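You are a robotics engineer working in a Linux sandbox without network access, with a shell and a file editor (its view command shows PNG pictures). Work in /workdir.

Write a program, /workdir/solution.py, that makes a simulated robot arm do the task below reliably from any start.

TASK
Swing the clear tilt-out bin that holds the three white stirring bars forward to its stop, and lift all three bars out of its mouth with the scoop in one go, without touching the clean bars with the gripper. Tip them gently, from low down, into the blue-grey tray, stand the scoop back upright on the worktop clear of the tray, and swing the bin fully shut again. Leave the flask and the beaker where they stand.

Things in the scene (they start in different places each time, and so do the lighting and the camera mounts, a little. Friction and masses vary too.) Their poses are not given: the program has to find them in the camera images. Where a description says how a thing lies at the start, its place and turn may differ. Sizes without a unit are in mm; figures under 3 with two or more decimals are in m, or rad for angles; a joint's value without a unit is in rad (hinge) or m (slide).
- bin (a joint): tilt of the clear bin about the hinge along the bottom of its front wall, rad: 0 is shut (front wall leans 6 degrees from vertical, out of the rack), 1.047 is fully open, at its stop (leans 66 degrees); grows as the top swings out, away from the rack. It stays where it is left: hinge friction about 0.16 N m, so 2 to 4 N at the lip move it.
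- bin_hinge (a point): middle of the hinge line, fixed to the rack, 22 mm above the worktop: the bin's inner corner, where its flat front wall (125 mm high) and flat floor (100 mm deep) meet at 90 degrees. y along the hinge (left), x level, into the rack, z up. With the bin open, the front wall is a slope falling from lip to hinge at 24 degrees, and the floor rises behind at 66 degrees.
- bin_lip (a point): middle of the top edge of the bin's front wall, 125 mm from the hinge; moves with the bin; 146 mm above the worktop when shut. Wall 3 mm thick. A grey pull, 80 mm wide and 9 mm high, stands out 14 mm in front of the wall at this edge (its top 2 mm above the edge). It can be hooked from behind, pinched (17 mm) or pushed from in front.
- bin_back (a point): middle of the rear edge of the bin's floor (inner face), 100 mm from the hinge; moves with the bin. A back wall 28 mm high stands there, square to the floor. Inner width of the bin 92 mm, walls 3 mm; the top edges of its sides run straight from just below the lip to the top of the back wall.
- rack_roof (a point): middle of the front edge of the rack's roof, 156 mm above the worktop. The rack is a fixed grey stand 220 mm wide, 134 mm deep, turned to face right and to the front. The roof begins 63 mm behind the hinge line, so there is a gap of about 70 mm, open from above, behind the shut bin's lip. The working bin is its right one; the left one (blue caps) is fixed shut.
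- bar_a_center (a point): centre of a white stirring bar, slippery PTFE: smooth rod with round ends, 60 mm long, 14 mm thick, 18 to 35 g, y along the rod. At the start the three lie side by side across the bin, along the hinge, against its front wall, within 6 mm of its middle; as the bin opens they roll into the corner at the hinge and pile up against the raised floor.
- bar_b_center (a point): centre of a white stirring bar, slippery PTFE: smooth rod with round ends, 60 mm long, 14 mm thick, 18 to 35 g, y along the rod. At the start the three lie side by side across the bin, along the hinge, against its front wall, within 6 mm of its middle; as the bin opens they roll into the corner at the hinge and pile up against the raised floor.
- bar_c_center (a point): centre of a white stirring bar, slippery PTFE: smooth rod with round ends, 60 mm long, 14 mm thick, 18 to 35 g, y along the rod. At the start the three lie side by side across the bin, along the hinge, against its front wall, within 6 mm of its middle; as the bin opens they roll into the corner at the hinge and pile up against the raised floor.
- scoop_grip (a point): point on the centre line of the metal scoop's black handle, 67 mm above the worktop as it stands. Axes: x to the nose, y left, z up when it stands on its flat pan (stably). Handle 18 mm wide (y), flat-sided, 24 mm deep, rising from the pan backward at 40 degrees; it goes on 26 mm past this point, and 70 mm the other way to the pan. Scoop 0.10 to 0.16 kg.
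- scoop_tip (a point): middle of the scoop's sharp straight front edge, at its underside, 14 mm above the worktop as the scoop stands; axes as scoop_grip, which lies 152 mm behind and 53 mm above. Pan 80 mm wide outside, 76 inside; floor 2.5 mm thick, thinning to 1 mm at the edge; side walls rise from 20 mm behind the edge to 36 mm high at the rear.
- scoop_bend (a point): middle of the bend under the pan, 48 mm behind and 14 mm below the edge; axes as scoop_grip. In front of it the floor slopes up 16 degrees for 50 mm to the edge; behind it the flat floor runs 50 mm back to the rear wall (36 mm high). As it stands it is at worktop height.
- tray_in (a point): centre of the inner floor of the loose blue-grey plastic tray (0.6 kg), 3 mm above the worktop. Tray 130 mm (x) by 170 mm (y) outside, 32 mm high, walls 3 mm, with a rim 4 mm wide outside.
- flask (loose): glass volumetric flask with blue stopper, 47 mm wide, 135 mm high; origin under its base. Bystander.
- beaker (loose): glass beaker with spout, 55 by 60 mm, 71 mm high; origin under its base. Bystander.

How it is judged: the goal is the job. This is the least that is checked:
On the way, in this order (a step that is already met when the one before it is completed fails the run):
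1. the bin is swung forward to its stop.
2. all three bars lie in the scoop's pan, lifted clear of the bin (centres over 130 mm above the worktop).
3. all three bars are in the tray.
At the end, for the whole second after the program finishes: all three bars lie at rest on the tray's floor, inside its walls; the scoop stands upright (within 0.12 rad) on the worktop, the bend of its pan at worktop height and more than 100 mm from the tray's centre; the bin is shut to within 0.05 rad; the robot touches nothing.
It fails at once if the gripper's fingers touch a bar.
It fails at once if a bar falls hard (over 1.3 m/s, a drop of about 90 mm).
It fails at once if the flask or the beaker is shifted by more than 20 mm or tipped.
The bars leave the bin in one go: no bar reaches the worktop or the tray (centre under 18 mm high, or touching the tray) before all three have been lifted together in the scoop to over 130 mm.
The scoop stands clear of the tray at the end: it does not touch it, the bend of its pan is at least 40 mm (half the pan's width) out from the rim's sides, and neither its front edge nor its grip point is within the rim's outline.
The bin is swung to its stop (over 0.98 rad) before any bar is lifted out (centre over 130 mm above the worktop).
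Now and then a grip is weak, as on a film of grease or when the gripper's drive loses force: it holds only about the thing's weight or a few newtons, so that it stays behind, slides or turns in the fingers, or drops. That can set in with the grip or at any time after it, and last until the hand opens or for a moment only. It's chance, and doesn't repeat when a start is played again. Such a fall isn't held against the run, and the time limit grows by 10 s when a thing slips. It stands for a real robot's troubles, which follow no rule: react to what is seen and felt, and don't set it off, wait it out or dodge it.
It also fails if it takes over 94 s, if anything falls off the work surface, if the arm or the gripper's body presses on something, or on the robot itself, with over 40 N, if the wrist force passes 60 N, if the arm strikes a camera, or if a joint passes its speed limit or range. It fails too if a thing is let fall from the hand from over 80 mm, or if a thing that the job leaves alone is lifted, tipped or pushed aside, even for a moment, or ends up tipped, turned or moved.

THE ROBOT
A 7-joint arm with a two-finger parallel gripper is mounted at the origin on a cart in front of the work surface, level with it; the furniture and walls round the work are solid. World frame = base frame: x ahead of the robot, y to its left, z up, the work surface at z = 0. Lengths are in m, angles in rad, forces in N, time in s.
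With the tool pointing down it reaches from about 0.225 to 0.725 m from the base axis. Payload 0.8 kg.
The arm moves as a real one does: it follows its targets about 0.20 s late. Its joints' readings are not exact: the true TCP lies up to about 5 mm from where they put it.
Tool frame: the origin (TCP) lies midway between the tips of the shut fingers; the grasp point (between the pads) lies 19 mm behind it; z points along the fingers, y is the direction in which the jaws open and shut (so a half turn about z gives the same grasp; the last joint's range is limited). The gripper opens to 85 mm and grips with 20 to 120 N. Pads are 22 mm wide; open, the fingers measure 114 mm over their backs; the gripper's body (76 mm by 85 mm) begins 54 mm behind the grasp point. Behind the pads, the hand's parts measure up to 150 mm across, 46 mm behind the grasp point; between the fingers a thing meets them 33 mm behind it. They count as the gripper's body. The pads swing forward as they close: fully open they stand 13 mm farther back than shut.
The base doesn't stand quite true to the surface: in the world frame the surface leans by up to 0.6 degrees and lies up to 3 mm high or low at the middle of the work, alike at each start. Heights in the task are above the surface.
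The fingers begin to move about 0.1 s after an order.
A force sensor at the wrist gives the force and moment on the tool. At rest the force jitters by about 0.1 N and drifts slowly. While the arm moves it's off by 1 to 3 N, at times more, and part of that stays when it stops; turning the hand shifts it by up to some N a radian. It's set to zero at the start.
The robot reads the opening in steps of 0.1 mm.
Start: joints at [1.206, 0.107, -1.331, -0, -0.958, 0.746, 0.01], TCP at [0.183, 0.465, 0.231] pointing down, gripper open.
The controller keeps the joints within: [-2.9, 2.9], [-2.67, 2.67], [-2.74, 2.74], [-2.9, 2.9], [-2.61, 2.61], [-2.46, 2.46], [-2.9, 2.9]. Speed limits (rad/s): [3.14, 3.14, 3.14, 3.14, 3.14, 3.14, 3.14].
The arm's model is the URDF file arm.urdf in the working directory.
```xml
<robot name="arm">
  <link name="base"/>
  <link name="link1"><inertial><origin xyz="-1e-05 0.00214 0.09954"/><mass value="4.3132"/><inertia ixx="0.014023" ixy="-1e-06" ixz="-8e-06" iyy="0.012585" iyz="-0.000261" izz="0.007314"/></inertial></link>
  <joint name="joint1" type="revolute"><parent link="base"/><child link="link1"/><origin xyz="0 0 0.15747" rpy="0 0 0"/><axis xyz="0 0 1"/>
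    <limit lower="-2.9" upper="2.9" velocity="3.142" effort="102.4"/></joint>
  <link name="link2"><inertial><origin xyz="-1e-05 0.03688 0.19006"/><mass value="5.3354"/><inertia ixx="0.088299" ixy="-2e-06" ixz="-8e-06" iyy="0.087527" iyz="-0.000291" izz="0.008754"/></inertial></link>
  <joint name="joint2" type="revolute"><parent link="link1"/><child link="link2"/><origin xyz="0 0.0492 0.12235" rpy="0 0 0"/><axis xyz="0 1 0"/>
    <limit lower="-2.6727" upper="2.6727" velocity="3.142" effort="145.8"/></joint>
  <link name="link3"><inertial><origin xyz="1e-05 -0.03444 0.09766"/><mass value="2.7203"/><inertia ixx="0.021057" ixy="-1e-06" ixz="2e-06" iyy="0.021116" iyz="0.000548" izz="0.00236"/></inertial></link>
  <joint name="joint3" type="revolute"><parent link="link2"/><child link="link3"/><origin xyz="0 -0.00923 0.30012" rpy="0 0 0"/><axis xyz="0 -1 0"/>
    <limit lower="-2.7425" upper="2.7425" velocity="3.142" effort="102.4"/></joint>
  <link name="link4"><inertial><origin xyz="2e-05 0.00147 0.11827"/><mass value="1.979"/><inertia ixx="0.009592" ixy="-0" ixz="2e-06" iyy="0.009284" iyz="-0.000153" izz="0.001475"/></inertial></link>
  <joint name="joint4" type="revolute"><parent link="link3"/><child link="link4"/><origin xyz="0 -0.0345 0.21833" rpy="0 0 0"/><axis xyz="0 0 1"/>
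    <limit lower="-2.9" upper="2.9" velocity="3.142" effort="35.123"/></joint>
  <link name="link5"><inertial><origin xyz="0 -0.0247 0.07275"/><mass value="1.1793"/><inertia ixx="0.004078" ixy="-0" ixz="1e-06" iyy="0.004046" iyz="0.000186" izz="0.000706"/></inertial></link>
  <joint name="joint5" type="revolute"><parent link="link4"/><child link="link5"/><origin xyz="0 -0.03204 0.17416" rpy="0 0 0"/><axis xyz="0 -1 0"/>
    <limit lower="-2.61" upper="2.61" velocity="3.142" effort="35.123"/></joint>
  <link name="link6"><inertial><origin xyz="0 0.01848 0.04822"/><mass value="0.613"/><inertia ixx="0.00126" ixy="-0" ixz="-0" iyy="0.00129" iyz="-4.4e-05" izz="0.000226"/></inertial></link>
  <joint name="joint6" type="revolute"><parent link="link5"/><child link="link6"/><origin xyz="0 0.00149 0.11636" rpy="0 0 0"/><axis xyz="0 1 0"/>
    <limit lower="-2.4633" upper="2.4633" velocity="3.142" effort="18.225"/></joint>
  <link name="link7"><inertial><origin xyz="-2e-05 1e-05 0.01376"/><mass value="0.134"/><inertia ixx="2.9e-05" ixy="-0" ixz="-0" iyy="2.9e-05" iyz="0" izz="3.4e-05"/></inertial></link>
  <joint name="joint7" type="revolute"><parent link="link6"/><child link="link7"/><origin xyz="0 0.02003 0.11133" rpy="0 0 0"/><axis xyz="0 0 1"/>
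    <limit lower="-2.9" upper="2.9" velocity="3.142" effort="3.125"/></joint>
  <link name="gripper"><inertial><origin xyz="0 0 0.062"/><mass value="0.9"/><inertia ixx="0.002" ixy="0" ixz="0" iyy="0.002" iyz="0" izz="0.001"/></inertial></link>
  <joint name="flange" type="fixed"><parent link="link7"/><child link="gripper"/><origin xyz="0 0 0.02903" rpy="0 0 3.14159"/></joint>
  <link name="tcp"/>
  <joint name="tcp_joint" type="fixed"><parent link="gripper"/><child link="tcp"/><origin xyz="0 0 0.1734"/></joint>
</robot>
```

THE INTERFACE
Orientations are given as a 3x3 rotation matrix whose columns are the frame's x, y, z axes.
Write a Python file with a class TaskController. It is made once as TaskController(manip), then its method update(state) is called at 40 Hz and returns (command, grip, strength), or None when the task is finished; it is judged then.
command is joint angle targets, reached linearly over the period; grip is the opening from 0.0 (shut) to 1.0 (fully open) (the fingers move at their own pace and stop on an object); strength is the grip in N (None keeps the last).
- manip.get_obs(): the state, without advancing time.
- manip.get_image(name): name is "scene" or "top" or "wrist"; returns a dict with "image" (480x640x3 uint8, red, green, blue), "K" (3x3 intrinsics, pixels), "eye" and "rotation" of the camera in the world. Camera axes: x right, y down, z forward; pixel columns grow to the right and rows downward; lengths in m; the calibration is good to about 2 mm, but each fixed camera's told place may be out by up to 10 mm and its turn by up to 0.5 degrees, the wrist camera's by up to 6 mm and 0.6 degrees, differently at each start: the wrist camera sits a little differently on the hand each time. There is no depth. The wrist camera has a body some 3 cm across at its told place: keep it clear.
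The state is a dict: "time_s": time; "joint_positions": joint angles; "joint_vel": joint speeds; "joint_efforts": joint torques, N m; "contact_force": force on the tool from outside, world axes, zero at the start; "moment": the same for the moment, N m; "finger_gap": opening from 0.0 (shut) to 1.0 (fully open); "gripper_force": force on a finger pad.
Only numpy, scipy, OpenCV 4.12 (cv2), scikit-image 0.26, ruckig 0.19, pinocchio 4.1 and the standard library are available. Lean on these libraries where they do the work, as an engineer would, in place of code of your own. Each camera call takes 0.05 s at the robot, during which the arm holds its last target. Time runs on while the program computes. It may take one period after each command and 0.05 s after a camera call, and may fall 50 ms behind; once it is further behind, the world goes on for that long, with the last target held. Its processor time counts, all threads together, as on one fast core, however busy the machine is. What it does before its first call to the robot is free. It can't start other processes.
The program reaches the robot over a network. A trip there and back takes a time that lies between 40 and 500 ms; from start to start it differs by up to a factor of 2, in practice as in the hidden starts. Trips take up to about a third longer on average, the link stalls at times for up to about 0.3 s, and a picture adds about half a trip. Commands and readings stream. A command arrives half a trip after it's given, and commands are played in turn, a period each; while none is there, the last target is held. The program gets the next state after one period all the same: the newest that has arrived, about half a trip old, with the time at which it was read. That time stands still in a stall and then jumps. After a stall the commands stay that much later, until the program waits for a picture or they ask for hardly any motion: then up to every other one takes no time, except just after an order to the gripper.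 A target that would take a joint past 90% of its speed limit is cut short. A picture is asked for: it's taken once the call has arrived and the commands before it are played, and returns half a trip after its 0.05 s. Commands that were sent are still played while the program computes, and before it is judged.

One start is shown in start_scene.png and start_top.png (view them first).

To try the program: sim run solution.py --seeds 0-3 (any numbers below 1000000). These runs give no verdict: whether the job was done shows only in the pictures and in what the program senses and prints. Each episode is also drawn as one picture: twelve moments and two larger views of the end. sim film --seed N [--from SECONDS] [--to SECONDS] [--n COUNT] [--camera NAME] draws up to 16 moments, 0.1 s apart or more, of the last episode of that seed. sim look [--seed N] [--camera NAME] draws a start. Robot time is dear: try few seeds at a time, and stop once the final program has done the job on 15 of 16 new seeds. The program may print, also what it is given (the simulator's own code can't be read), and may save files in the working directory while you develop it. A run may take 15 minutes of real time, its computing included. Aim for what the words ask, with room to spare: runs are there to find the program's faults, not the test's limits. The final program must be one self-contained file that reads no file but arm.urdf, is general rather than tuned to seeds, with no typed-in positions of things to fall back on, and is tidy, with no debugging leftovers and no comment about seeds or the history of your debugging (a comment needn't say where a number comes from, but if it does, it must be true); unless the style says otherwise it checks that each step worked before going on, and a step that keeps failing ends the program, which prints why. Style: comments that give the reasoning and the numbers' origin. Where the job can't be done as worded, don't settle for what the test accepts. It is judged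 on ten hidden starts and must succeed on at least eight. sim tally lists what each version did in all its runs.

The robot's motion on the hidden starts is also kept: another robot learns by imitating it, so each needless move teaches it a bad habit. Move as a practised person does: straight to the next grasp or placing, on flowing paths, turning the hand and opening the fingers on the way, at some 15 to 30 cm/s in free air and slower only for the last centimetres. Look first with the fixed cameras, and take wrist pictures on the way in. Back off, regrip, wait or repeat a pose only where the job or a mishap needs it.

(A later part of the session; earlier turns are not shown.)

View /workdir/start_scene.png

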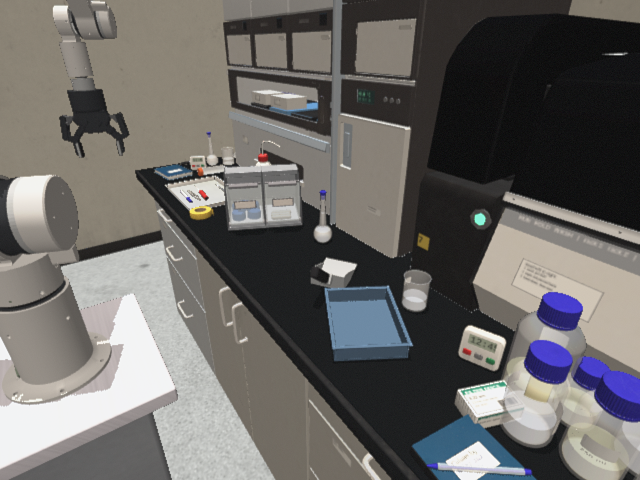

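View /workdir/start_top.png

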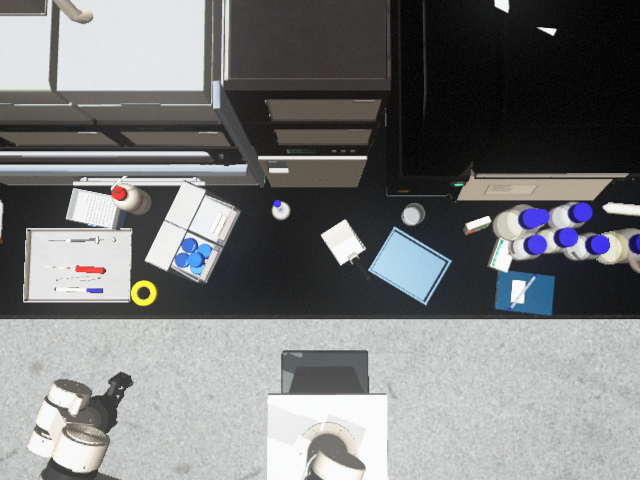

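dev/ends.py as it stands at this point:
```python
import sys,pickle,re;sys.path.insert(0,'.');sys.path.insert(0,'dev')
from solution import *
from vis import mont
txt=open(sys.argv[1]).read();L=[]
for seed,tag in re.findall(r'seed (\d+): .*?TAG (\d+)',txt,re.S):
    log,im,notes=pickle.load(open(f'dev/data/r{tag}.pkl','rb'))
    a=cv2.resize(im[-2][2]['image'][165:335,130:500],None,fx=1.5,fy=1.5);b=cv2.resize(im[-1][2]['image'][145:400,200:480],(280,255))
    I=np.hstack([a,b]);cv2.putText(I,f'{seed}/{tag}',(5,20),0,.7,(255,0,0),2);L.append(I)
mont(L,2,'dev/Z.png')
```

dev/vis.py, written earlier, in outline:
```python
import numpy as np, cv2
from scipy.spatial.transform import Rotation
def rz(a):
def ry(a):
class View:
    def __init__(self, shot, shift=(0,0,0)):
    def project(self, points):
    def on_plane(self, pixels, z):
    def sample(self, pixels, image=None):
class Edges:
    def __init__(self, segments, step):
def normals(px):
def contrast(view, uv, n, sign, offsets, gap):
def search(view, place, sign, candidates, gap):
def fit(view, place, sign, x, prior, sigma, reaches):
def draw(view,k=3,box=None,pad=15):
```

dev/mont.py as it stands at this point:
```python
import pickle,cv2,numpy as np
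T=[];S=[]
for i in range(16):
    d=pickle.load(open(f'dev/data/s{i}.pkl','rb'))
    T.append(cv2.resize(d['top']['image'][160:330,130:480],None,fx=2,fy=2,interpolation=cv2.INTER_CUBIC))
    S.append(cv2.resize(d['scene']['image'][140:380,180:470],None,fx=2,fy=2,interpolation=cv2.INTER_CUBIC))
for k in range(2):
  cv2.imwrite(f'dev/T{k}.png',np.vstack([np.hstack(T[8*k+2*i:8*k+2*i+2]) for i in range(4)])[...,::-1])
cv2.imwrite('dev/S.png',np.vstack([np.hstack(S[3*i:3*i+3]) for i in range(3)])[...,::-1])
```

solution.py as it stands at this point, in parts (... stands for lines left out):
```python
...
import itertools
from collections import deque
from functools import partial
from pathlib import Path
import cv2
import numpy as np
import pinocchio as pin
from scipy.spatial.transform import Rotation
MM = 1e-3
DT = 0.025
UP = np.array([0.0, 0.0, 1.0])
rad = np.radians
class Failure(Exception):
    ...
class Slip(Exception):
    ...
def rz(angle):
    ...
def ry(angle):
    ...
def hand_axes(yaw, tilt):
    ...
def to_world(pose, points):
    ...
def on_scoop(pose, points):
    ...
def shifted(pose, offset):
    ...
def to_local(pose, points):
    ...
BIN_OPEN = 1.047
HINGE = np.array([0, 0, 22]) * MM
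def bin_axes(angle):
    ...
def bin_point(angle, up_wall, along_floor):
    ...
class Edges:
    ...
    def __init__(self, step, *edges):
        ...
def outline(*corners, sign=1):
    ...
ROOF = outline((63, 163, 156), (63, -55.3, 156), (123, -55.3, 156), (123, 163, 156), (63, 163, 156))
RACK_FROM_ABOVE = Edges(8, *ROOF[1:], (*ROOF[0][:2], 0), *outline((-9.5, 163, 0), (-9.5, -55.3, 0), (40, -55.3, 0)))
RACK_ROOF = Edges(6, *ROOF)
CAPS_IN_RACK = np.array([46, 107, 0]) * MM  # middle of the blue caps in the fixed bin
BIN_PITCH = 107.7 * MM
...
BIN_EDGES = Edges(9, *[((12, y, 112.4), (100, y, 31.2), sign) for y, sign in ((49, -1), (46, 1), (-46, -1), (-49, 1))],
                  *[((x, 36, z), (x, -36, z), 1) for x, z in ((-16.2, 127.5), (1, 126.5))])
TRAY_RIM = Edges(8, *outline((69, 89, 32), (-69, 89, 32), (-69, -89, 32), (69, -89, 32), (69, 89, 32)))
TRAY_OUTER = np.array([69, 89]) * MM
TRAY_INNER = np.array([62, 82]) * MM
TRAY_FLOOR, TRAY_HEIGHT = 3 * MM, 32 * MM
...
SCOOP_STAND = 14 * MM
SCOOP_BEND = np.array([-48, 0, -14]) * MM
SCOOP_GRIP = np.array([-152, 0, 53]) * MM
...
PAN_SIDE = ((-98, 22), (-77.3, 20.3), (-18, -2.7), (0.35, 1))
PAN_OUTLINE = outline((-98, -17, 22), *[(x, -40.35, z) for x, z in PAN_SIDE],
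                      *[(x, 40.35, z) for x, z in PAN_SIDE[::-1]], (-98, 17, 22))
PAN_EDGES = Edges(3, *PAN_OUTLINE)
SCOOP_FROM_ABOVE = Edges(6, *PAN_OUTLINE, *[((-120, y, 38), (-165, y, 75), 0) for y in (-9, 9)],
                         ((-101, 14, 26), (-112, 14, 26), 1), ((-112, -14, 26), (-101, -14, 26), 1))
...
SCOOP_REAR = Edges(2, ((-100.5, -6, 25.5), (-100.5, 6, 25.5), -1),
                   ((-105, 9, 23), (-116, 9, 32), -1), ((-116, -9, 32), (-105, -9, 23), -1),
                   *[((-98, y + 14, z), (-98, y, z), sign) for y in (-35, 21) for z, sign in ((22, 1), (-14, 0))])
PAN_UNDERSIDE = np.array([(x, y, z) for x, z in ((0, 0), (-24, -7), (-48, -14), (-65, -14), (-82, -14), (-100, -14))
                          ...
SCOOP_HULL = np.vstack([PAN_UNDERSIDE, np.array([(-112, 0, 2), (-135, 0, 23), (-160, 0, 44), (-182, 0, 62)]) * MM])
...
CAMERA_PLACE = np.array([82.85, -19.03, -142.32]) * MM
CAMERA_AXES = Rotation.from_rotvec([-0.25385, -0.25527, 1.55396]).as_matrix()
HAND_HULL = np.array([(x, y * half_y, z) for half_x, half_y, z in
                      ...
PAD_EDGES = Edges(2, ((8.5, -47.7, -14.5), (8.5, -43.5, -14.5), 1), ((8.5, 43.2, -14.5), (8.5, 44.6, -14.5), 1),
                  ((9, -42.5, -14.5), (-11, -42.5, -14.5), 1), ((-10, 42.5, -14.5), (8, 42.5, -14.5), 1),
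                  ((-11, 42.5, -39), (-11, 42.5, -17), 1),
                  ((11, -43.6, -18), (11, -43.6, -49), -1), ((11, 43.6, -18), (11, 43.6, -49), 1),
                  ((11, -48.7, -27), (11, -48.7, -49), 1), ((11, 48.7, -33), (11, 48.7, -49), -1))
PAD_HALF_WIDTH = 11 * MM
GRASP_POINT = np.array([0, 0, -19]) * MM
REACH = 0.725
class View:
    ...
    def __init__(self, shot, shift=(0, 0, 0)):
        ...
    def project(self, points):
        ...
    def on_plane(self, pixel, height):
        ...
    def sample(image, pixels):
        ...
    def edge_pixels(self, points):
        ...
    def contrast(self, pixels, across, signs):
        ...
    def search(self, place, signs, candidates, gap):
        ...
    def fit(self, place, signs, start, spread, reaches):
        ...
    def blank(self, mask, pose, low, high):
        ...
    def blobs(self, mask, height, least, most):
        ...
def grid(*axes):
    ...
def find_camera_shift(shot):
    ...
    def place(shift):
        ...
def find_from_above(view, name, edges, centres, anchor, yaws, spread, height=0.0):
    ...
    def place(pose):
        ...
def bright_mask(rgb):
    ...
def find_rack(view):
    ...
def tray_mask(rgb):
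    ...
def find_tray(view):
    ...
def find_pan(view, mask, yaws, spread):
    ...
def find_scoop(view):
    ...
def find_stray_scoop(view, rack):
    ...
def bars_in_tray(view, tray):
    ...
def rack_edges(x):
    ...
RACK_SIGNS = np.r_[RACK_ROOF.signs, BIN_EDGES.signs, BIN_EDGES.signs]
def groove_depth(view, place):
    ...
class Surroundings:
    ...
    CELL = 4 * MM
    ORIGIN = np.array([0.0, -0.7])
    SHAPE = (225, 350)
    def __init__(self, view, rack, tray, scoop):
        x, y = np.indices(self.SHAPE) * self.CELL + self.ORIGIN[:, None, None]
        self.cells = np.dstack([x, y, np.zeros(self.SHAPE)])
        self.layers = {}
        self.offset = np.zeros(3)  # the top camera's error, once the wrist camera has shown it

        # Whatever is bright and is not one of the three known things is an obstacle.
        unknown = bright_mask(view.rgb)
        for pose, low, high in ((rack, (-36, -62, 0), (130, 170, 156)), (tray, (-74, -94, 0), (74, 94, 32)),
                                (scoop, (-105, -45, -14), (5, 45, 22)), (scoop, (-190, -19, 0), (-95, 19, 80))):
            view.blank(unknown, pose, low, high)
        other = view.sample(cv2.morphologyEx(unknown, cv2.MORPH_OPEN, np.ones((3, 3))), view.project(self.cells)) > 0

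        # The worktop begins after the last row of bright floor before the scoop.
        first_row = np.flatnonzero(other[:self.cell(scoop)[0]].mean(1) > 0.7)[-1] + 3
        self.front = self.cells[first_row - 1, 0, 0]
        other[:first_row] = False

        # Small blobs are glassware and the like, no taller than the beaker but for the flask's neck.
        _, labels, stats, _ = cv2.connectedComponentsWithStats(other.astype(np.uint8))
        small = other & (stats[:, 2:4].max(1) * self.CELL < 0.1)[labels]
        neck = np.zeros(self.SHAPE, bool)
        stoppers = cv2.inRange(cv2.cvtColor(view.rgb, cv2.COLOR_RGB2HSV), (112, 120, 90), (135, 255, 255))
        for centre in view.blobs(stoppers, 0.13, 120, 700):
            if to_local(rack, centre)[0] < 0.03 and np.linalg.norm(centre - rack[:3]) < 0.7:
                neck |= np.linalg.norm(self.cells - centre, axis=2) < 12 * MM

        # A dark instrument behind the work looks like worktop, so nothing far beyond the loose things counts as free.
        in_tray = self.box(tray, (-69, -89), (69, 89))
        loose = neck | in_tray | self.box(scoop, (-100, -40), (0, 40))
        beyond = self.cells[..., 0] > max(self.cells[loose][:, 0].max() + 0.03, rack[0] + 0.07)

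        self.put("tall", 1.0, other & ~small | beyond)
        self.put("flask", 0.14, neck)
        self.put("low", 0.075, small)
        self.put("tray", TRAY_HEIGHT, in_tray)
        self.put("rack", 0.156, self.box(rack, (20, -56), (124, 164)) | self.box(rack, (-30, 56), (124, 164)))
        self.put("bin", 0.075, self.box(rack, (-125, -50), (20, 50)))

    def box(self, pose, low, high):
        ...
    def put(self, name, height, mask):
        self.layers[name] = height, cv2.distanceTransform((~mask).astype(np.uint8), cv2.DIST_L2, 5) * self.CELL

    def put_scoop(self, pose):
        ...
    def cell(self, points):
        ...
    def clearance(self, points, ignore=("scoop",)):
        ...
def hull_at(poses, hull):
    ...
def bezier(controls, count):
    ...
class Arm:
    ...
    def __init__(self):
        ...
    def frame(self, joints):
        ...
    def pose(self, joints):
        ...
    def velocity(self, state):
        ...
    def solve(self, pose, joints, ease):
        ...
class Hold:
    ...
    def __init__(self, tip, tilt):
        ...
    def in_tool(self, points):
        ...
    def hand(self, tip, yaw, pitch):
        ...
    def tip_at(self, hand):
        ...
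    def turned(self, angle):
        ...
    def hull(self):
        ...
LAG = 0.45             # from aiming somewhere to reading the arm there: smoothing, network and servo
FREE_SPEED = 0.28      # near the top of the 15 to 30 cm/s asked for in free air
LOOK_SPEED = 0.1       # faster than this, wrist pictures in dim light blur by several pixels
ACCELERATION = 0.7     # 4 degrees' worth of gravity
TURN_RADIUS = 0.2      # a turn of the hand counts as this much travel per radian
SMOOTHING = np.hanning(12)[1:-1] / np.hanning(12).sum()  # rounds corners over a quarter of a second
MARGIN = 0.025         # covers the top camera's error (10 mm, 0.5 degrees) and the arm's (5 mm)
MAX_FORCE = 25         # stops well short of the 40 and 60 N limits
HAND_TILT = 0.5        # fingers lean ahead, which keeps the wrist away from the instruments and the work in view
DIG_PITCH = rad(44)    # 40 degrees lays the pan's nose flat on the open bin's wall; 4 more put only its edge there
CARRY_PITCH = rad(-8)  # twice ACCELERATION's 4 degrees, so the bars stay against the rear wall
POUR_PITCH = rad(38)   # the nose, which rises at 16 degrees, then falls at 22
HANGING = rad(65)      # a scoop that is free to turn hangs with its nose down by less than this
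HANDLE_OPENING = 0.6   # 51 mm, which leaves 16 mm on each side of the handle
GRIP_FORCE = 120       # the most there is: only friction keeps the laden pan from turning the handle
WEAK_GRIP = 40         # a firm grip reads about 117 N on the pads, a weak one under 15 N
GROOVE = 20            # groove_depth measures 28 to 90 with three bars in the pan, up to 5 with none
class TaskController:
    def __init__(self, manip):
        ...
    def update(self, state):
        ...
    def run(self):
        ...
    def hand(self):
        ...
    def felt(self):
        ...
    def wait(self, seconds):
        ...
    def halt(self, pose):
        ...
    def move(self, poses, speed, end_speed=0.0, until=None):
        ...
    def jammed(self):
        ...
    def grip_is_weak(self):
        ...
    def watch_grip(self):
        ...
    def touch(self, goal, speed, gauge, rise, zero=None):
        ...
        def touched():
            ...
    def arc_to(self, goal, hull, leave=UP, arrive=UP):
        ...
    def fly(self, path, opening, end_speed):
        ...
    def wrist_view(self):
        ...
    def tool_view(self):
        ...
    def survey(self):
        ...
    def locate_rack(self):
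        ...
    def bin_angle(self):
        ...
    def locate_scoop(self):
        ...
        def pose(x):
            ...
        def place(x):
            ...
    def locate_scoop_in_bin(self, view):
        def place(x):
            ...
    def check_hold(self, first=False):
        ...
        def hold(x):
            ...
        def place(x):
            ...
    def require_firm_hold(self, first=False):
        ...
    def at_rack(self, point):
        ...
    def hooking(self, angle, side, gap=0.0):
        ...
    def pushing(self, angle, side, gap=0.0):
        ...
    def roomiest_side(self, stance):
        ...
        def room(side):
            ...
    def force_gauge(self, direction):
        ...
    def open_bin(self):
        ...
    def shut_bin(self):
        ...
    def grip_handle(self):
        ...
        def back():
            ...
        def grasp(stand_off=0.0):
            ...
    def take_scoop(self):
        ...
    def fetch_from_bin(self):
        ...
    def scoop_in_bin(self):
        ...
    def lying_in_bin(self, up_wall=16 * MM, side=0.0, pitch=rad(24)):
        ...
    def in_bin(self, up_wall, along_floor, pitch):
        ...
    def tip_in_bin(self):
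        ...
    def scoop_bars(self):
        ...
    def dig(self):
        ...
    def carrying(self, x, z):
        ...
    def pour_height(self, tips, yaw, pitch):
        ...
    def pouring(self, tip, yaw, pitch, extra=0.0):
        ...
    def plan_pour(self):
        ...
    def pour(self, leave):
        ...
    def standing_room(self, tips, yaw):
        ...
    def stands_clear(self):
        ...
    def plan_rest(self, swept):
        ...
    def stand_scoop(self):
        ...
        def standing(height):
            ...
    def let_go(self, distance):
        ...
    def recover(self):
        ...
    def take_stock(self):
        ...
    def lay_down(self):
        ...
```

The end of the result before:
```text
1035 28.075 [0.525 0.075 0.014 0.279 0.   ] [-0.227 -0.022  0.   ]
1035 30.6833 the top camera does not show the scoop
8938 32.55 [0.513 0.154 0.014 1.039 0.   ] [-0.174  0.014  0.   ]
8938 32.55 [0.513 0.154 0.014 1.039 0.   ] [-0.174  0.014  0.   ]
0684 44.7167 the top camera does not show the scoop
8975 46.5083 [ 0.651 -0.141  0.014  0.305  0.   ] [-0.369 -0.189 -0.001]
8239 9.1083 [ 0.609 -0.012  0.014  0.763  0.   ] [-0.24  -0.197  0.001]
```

```bash
cd /workdir && echo '{"8938":["pour",0.1,0.5,0.212],"1035":["pour",2.2,99,0.212]}' > dev/emu.json
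sim run dev/log.py --seeds 16,17 > dev/o1.txt; grep -v "drawn\|printed" dev/o1.txt | cut -c1-150; python3 dev/ends.py dev/o1.txt
```

View /workdir/dev/Z.png

```text
seed 16: ran (43.46 s, 0.55 s of it while the program computed)
  peaks (forces smoothed over 0.04 s; joint_speed as a share of its limit): {'wrist_N': 15.49, 'joint_speed': 0.6}
    2.50 locate_rack True
    4.92 take_scoop
    7.62 locate_scoop True [ 0.563 -0.235  0.021  0.705  0.   ]
    11.72 dig
       groove 53.0
    18.38 pour
    20.58 EMU ['pour', 2.2, 99, 0.212]
    21.0 s: the fingers have lost their force
    21.03 recover
    21.03 lay_down
    26.62 locate_scoop False [ 0.487 -0.084  0.019 -0.058  0.   ]
    26.62 take_stock
    28.12 stands_clear False
    28.12 take_scoop
    29.51 locate_scoop False [0.531 0.086 0.021 0.278 0.   ]
    30.20 locate_scoop True [ 0.508  0.076  0.011  0.291 -0.077]
       groove 2.0
    33.27 stand_scoop
    37.10 locate_scoop True [ 0.571 -0.067  0.018  0.235  0.   ]
    37.10 stands_clear True
    37.10 shut_bin
    41.58 bin_angle -0.004
    TAG 1035 slow ticks [(0.0, 0.12), (21.0, 0.34), (21.8, 0.05), (26.6, 0.13), (28.1, 0.12), (29.5, 0.13), (30.2, 0.15), (33.3, 0.07)]
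seed 17: ran (53.72 s, 0.41 s of it while the program computed)
  peaks (forces smoothed over 0.04 s; joint_speed as a share of its limit): {'wrist_N': 14.05, 'joint_speed': 0.48}
    2.43 locate_rack True
    4.77 take_scoop
    6.61 locate_scoop True [0.583 0.003 0.02  0.723 0.   ]
    9.72 dig
       groove 85.0
    16.07 pour
    16.18 EMU ['pour', 0.1, 0.5, 0.212]
    16.9 s: the scoop has slid out of the fingers
    16.93 recover
    16.93 lay_down
    18.62 locate_scoop True [0.457 0.006 0.046 0.833 0.159]
       groove 3.0
    18.62 take_stock
    20.64 take_scoop
    21.92 locate_scoop True [ 0.462  0.005  0.026  0.847 -0.063]
       groove 2.0
    25.90 dig
       groove 2.0
    32.0 s: not all bars are in the pan
    34.88 dig
       groove 2.0
    40.6 s: not all bars are in the pan
    43.45 dig
       groove 2.0
    49.2 s: not all bars are in the pan
    Stopped at 52.1 s: the scoop does not pick up all three bars
    TAG 8938 slow ticks [(0.0, 0.13), (2.4, 0.05), (16.9, 0.38), (18.6, 0.15), (20.6, 0.1), (21.9, 0.12)]
2 run
```

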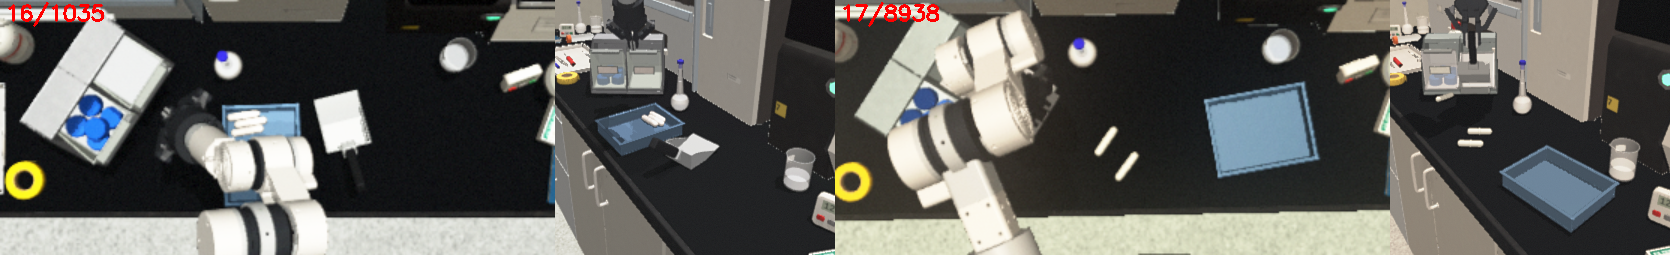

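```bash
cd /workdir && rm dev/emu.json; awk 'length>120{print FNR": "length}' solution.py; grep -n "note\|seed\|debug" solution.py; python3 - <<'E'
import ast,re
s=open('/workdir/solution.py').read();t=ast.parse(s)
names=[n.name for n in ast.walk(t) if isinstance(n,(ast.FunctionDef,ast.ClassDef))]+[x.id for n in t.body if isinstance(n,ast.Assign) for y in n.targets for x in ast.walk(y) if isinstance(x,ast.Name)]
print([n for n in names if len(re.findall(r'\b'+n+r'\b',s))<2])
E
sim run solution.py --seeds 100-103
```

```text
['TaskController']
seed 100: ran (40.03 s, 0.16 s of it while the program computed)
  peaks (forces smoothed over 0.04 s; joint_speed as a share of its limit): {'wrist_N': 15.89, 'joint_speed': 0.51}
  printed:
    9.5 s: the fingers have lost their force
    14.3 s: the fingers have lost their force
seed 101: ran (35.33 s, 0.14 s of it while the program computed)
  peaks (forces smoothed over 0.04 s; joint_speed as a share of its limit): {'wrist_N': 15.5, 'joint_speed': 0.36}
  printed:
    9.6 s: the fingers have lost their force
seed 102: ran (30.08 s, 0.07 s of it while the program computed)
  peaks (forces smoothed over 0.04 s; joint_speed as a share of its limit): {'wrist_N': 13.35, 'joint_speed': 0.51}
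  printed:
    /workdir/solution.py:427: RuntimeWarning: overflow encountered in square
      return np.sqrt(np.min([distance[cell] ** 2 + np.maximum(points[..., 2] - height, 0) ** 2
seed 103: ran (30.67 s, 0.05 s of it while the program computed)
  peaks (forces smoothed over 0.04 s; joint_speed as a share of its limit): {'wrist_N': 14.26, 'joint_speed': 0.45}
seed 100 drawn, picture: /workdir/pics/film_66_100.png
seed 101 drawn, picture: /workdir/pics/film_66_101.png
seed 102 drawn, picture: /workdir/pics/film_66_102.png
seed 103 drawn, picture: /workdir/pics/film_66_103.png
4 run
```

View /workdir/pics/film_66_100.png

View /workdir/pics/film_66_102.png

```bash
cd /workdir && cat dev/cap.py; ls dev/data | tr '\n' ' '; sim look --seed 102 --camera top
```

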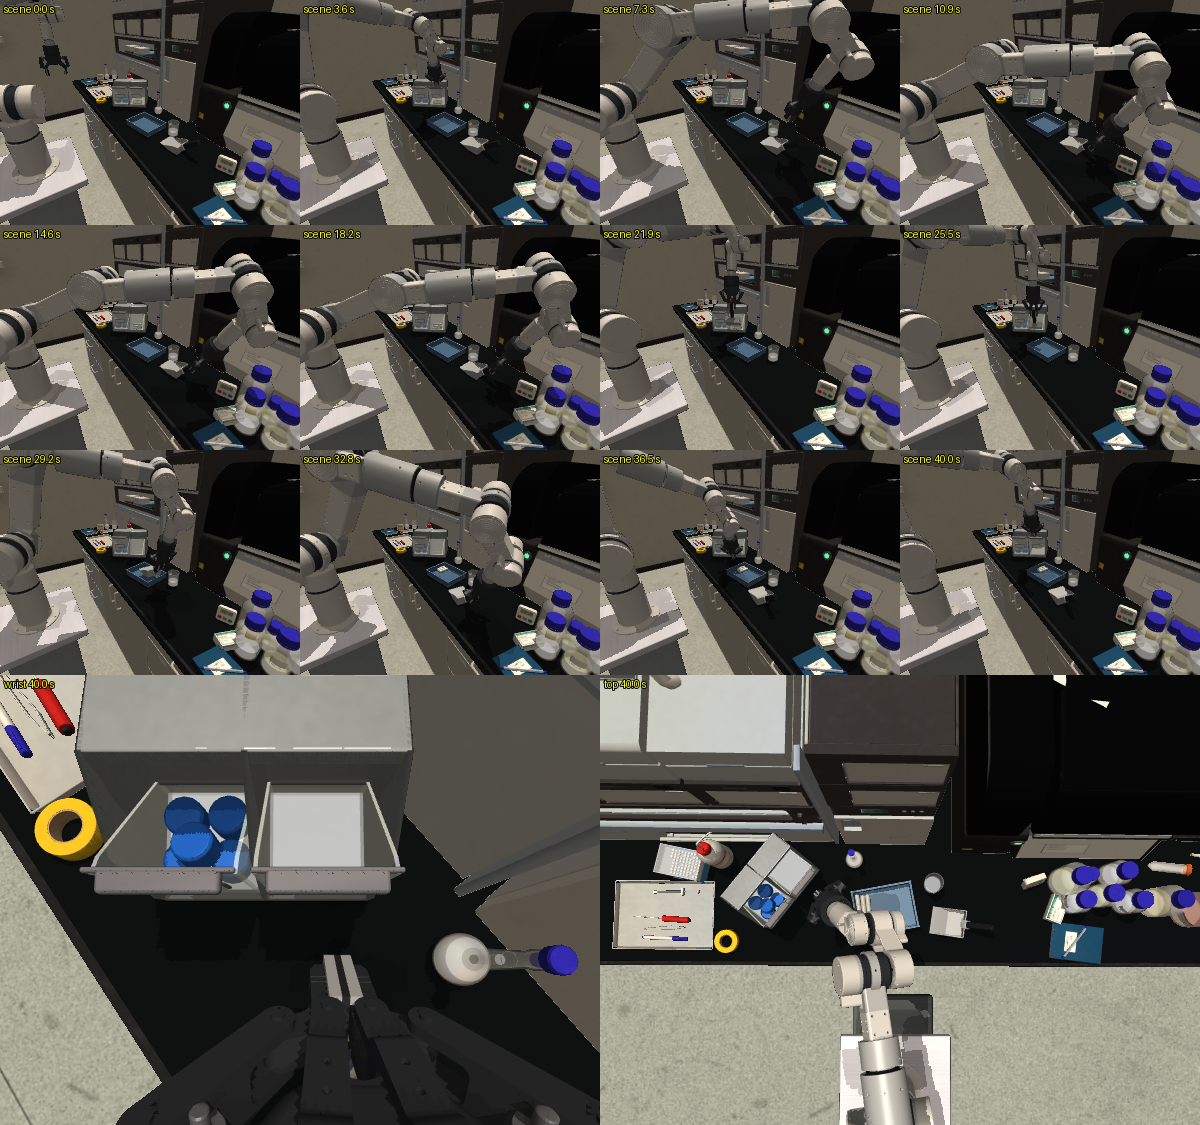

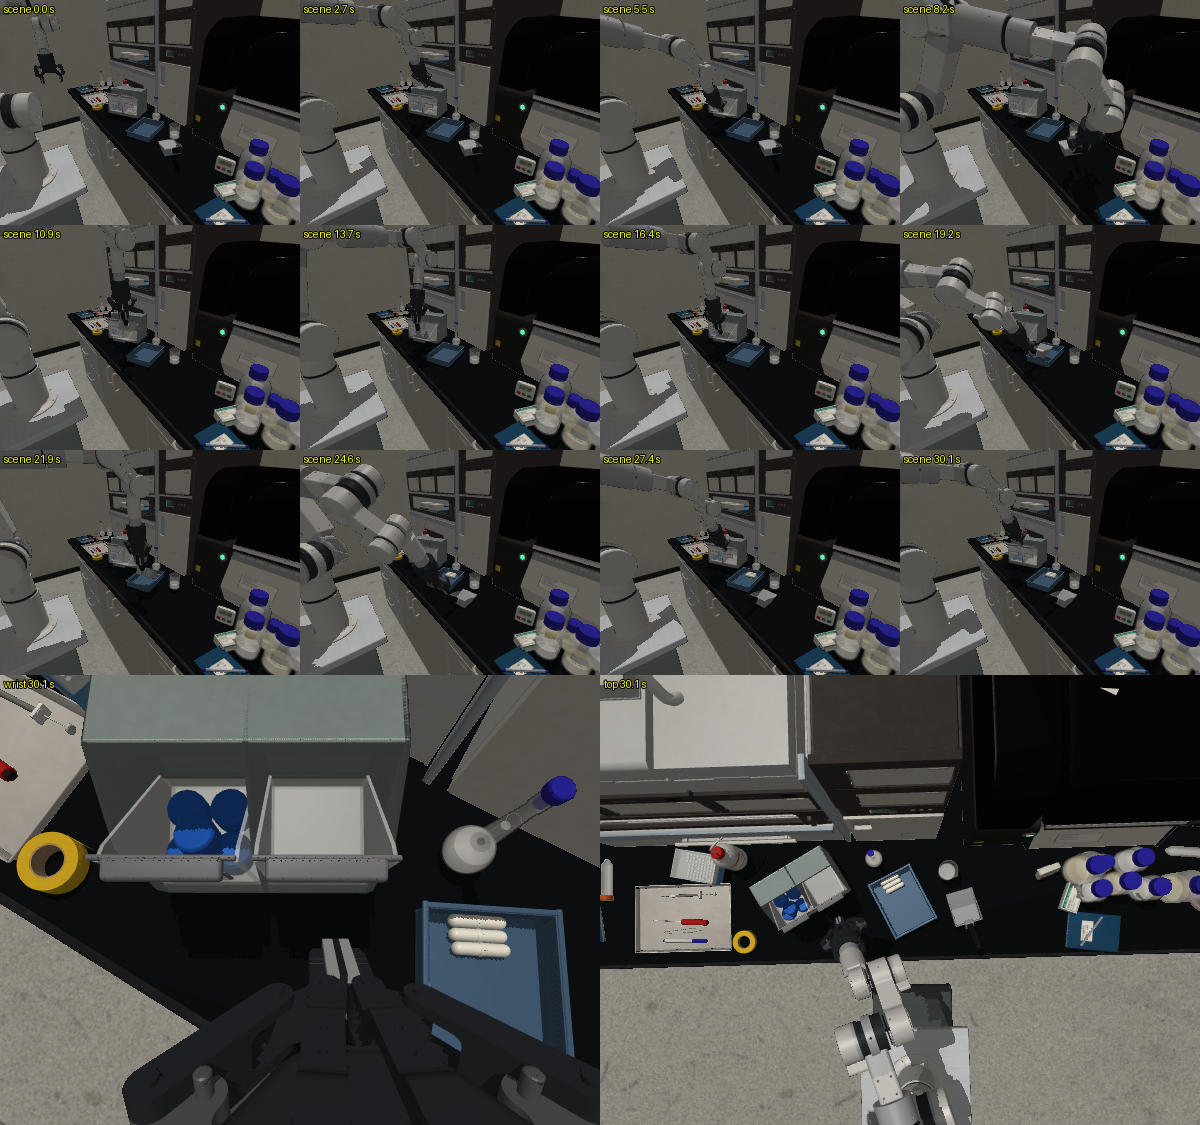

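```text
import numpy as np, pickle, time, os
class TaskController:
    def __init__(s,m):
        s.m=m
        d={}
        d['obs']=m.get_obs()
        for n in ('top','scene','wrist'):
            d[n]=m.get_image(n)
            print(n,d[n]['K'].round(1).tolist(),np.round(d[n]['eye'],4),np.round(d[n]['rotation'],4).tolist(), m.get_obs()['time_s'])
        print(d['obs'], os.getcwd())
        i=0
        while os.path.exists(f'/workdir/dev/data/s{i}.pkl'): i+=1
        pickle.dump(d,open(f'/workdir/dev/data/s{i}.pkl','wb'))
    def update(s,st): return None
ex1.pkl r0596.pkl r0684.pkl r1035.pkl r1402.pkl r2265.pkl r2391.pkl r4638.pkl r4675.pkl r5294.pkl r5864.pkl r6065.pkl r6689.pkl r8239.pkl r8274.pkl r8938.pkl r8975.pkl r9525.pkl r9737.pkl r9743.pkl s0.pkl s1.pkl s10.pkl s11.pkl s12.pkl s13.pkl s14.pkl s15.pkl s2.pkl s3.pkl s4.pkl s5.pkl s6.pkl s7.pkl s8.pkl s9.pkl picture: /workdir/pics/look_2.png
```

```bash
cd /workdir && python3 - <<'E'
s=open('solution.py').read()
def rep(a,b):
    global s
    assert s.count(a)==1,(s.count(a),a)
    s=s.replace(a,b)
rep('''            if to_local(rack, centre)[0] < 0.03 and np.linalg.norm(centre - rack[:3]) < 0.7:
                neck |= np.linalg.norm(self.cells - centre, axis=2) < 12 * MM
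''','''            if np.linalg.norm(to_local(rack, centre) - CAPS_IN_RACK) > 0.08 and np.linalg.norm(centre) < REACH + 0.05:
                neck |= np.linalg.norm(self.cells - centre, axis=2) < 12 * MM
''')
rep('''        self.layers[name] = height, cv2.distanceTransform((~mask).astype(np.uint8), cv2.DIST_L2, 5) * self.CELL
''','''        distance = cv2.distanceTransform((~mask).astype(np.uint8), cv2.DIST_L2, 5) * self.CELL
        self.layers[name] = height, np.minimum(distance, 1.0)
''')
open('solution.py','w').write(s)
E
mkdir -p dev/looks; for s in $(seq 200 235) 102; do p=$(sim look --seed $s --camera top | awk '{print $2}'); cp $p dev/looks/$s.png; done; python3 -c "
import cv2;print(cv2.imread('dev/looks/200.png').shape)"; cat dev/t4.py
```

```text
(480, 640, 3)
import sys,pickle,time,glob;sys.path.insert(0,'.');sys.path.insert(0,'dev')
from solution import *
from vis import mont
np.set_printoptions(suppress=True,precision=3,linewidth=170)
L=[]
for i in range(len(glob.glob('dev/data/s*.pkl'))):
    d=pickle.load(open(f'dev/data/s{i}.pkl','rb'));T=[time.process_time()]
    v=View(d['top']);r=find_rack(v);T+=[time.process_time()];t=find_tray(v);T+=[time.process_time()];s=find_scoop(v);T+=[time.process_time()];A=Surroundings(v,r,t,s);T+=[time.process_time()];c=find_camera_shift(d['wrist']);T+=[time.process_time()]
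    print(i,r,t,s,round(A.front,3),c*1e3,np.diff(T))
    im=np.zeros((*A.SHAPE,3),'uint8')
    for (k,(h,D)),c in zip(A.layers.items(),[(90,90,90),(0,0,255),(255,255,255),(100,200,255),(0,200,0),(0,100,0)]): im[D==0]=c
    im[A.cell(to_world(s,SCOOP_FROM_ABOVE.points[0]))]=(255,0,0)
    L.append(cv2.resize(im[60:200,40:310][::-1,::-1],None,fx=1.7,fy=1.7))
mont(L,4,'dev/Z.png')
```

```bash
cd /workdir && cat > dev/t11.py <<'E'
import sys,pickle,time,glob;sys.path.insert(0,'.');sys.path.insert(0,'dev')
from solution import *
from vis import mont
np.set_printoptions(suppress=True,precision=2,linewidth=170)
D=[pickle.load(open(f'dev/data/s{i}.pkl','rb'))['top'] for i in range(16)]
base=dict(K=D[0]['K'],eye=np.mean([d['eye'] for d in D],0),rotation=Rotation.from_matrix([d['rotation'] for d in D]).mean().as_matrix())
L=[]
for f in sorted(glob.glob('dev/looks/*.png')):
    I=cv2.imread(f)[...,::-1].copy();v=View({**base,'image':I})
    try:
        r=find_rack(v);t=find_tray(v);s=find_scoop(v);A=Surroundings(v,r,t,s)
        print(f[-7:-4],r,t,s,round(A.front,3),(A.layers['flask'][1]==0).sum())
        for p,e in((r,RACK_FROM_ABOVE),(t,TRAY_RIM),(s,SCOOP_FROM_ABOVE)):
            for q in v.project(to_world(p,e.points[0])): cv2.circle(I,tuple(q.round().astype(int)),1,(255,0,0),-1)
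        for q in v.project(A.cells[A.layers['flask'][1]==0]+[0,0,.13]): cv2.circle(I,tuple(q.round().astype(int)),0,(0,255,0),-1)
    except Exception as e: print(f,repr(e))
    I=I[150:320,110:480].copy();cv2.putText(I,f[-7:-4],(5,160),0,.6,(255,0,0),2);L.append(I)
mont(L,5,'dev/Z.png')
E
python3 dev/t11.py
```

View /workdir/dev/Z.png

```text
dev/looks/102.png Failure('the top camera does not show the scoop')
200 [ 0.58  0.28 -0.    0.91] [ 0.45 -0.21  0.   -1.57] [0.54 0.01 0.01 0.93 0.  ] 0.324 56
201 [ 0.59  0.27 -0.    1.  ] [ 0.44 -0.2  -0.   -0.39] [ 0.59 -0.    0.01  0.73  0.  ] 0.324 55
202 [ 0.59  0.28 -0.    1.06] [ 0.55 -0.09  0.    1.18] [ 0.53 -0.2   0.01  0.73  0.  ] 0.348 56
203 [ 0.6   0.27 -0.    0.94] [ 0.5  -0.27  0.   -0.5 ] [0.61 0.01 0.01 0.86 0.  ] 0.356 53
204 [ 0.59  0.29 -0.    0.95] [ 0.48 -0.26  0.    1.43] [0.59 0.02 0.01 0.85 0.  ] 0.352 54
205 [0.61 0.24 0.   0.94] [ 0.46 -0.29  0.   -0.04] [ 0.6  -0.02  0.01  0.64  0.  ] 0.364 58
206 [ 0.58  0.28 -0.    0.97] [ 0.51 -0.24 -0.    1.45] [0.59 0.03 0.01 0.64 0.  ] 0.344 56
207 [0.57 0.25 0.   1.04] [ 0.49 -0.27  0.   -0.47] [ 0.58 -0.03  0.01  0.75  0.  ] 0.34 58
208 [ 0.63  0.27 -0.    1.03] [ 0.49 -0.31 -0.   -0.95] [0.58 0.04 0.01 0.94 0.  ] 0.372 53
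209 [0.55 0.26 0.   0.88] [ 0.56 -0.02  0.   -0.13] [ 0.53 -0.25  0.01  0.84  0.  ] 0.328 56
210 [ 0.6   0.29 -0.    1.06] [ 0.59 -0.05 -0.   -0.25] [ 0.56 -0.2   0.01  0.93  0.  ] 0.364 55
211 [ 0.58  0.26 -0.    1.05] [ 0.47 -0.27 -0.    0.64] [ 0.57 -0.01  0.01  0.63  0.  ] 0.348 54
212 [ 0.61  0.24 -0.    1.09] [ 0.47 -0.25 -0.    0.38] [ 0.61 -0.03  0.01  0.59  0.  ] 0.368 58
213 [ 0.6   0.26 -0.    0.99] [ 0.48 -0.3   0.   -1.13] [0.59 0.02 0.01 0.95 0.  ] 0.36 56
214 [ 0.55  0.24 -0.    0.81] [ 0.47 -0.08  0.    1.11] [ 0.52 -0.24  0.01  0.75  0.  ] 0.332 57
215 [ 0.63  0.26 -0.    1.09] [ 0.59 -0.05  0.   -0.52] [ 0.51 -0.29  0.01 -2.51  0.  ] 0.368 55
216 [ 0.63  0.25 -0.    1.02] [ 0.51  0.   -0.   -1.4 ] [ 0.54 -0.24  0.01  0.8   0.  ] 0.364 57
217 [ 0.62  0.29 -0.    1.07] [ 0.55  0.06 -0.   -0.03] [ 0.58 -0.19  0.01  0.73  0.  ] 0.376 58
218 [ 0.61  0.27 -0.    1.06] [ 0.55 -0.21 -0.   -1.32] [ 0.54 -0.05  0.01 -2.1   0.  ] 0.364 52
219 [ 0.61  0.27 -0.    1.15] [ 0.5  -0.27 -0.    0.87] [0.62 0.01 0.01 0.81 0.  ] 0.364 57
220 [ 0.6   0.25 -0.    1.14] [ 0.44 -0.25 -0.   -0.12] [ 0.58 -0.    0.01  0.87  0.  ] 0.344 57
221 [ 0.58  0.27 -0.    1.09] [ 0.51  0.11 -0.   -0.91] [ 0.54 -0.22  0.01  0.72  0.  ] 0.348 54
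222 [ 0.58  0.29 -0.    1.11] [ 0.51 -0.21  0.   -0.45] [0.61 0.01 0.01 0.66 0.  ] 0.352 54
223 [ 0.58  0.25 -0.    0.97] [ 0.47 -0.22 -0.   -1.46] [ 0.6  -0.04  0.01  0.52  0.  ] 0.344 57
224 [0.57 0.24 0.   0.92] [ 0.45 -0.27  0.    0.45] [ 0.6  -0.    0.01  0.59  0.  ] 0.336 56
225 [ 0.58  0.26 -0.    0.95] [ 0.5  -0.22  0.    1.48] [ 0.61 -0.03  0.01  0.6   0.  ] 0.344 59
226 [ 0.61  0.25 -0.    1.09] [ 0.56 -0.01 -0.   -0.46] [ 0.56 -0.22  0.01  0.82  0.  ] 0.36 60
227 [ 0.57  0.28 -0.    1.  ] [ 0.47 -0.24  0.   -0.57] [0.58 0.02 0.01 0.9  0.  ] 0.336 56
228 [ 0.6   0.24 -0.    0.94] [ 0.48 -0.29  0.   -0.09] [ 0.62 -0.02  0.01  0.77  0.  ] 0.352 59
229 [ 0.59  0.28 -0.    0.98] [ 0.52 -0.05  0.    1.34] [ 0.57 -0.25  0.01  0.63  0.  ] 0.348 58
230 [ 0.58  0.21 -0.    1.16] [0.47 0.04 0.   0.74] [ 0.56 -0.24  0.01  0.54  0.  ] 0.36 56
231 [ 0.56  0.29 -0.    1.  ] [ 0.47 -0.01 -0.   -1.19] [ 0.53 -0.2   0.01  0.57  0.  ] 0.336 58
232 [ 0.58  0.27 -0.    0.95] [ 0.47 -0.21  0.    0.67] [0.58 0.01 0.01 0.92 0.  ] 0.34 58
233 [0.56 0.22 0.   0.63] [ 0.49  0.01  0.   -0.48] [ 0.56 -0.24  0.01  0.52  0.  ] 0.348 56
234 [0.59 0.27 0.   0.98] [ 0.44 -0.23  0.    0.18] [ 0.62 -0.    0.01  0.6   0.  ] 0.344 55
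235 [ 0.58  0.26 -0.    0.89] [0.47 0.05 0.   0.4 ] [ 0.53 -0.2   0.01  0.51  0.  ] 0.332 55
```

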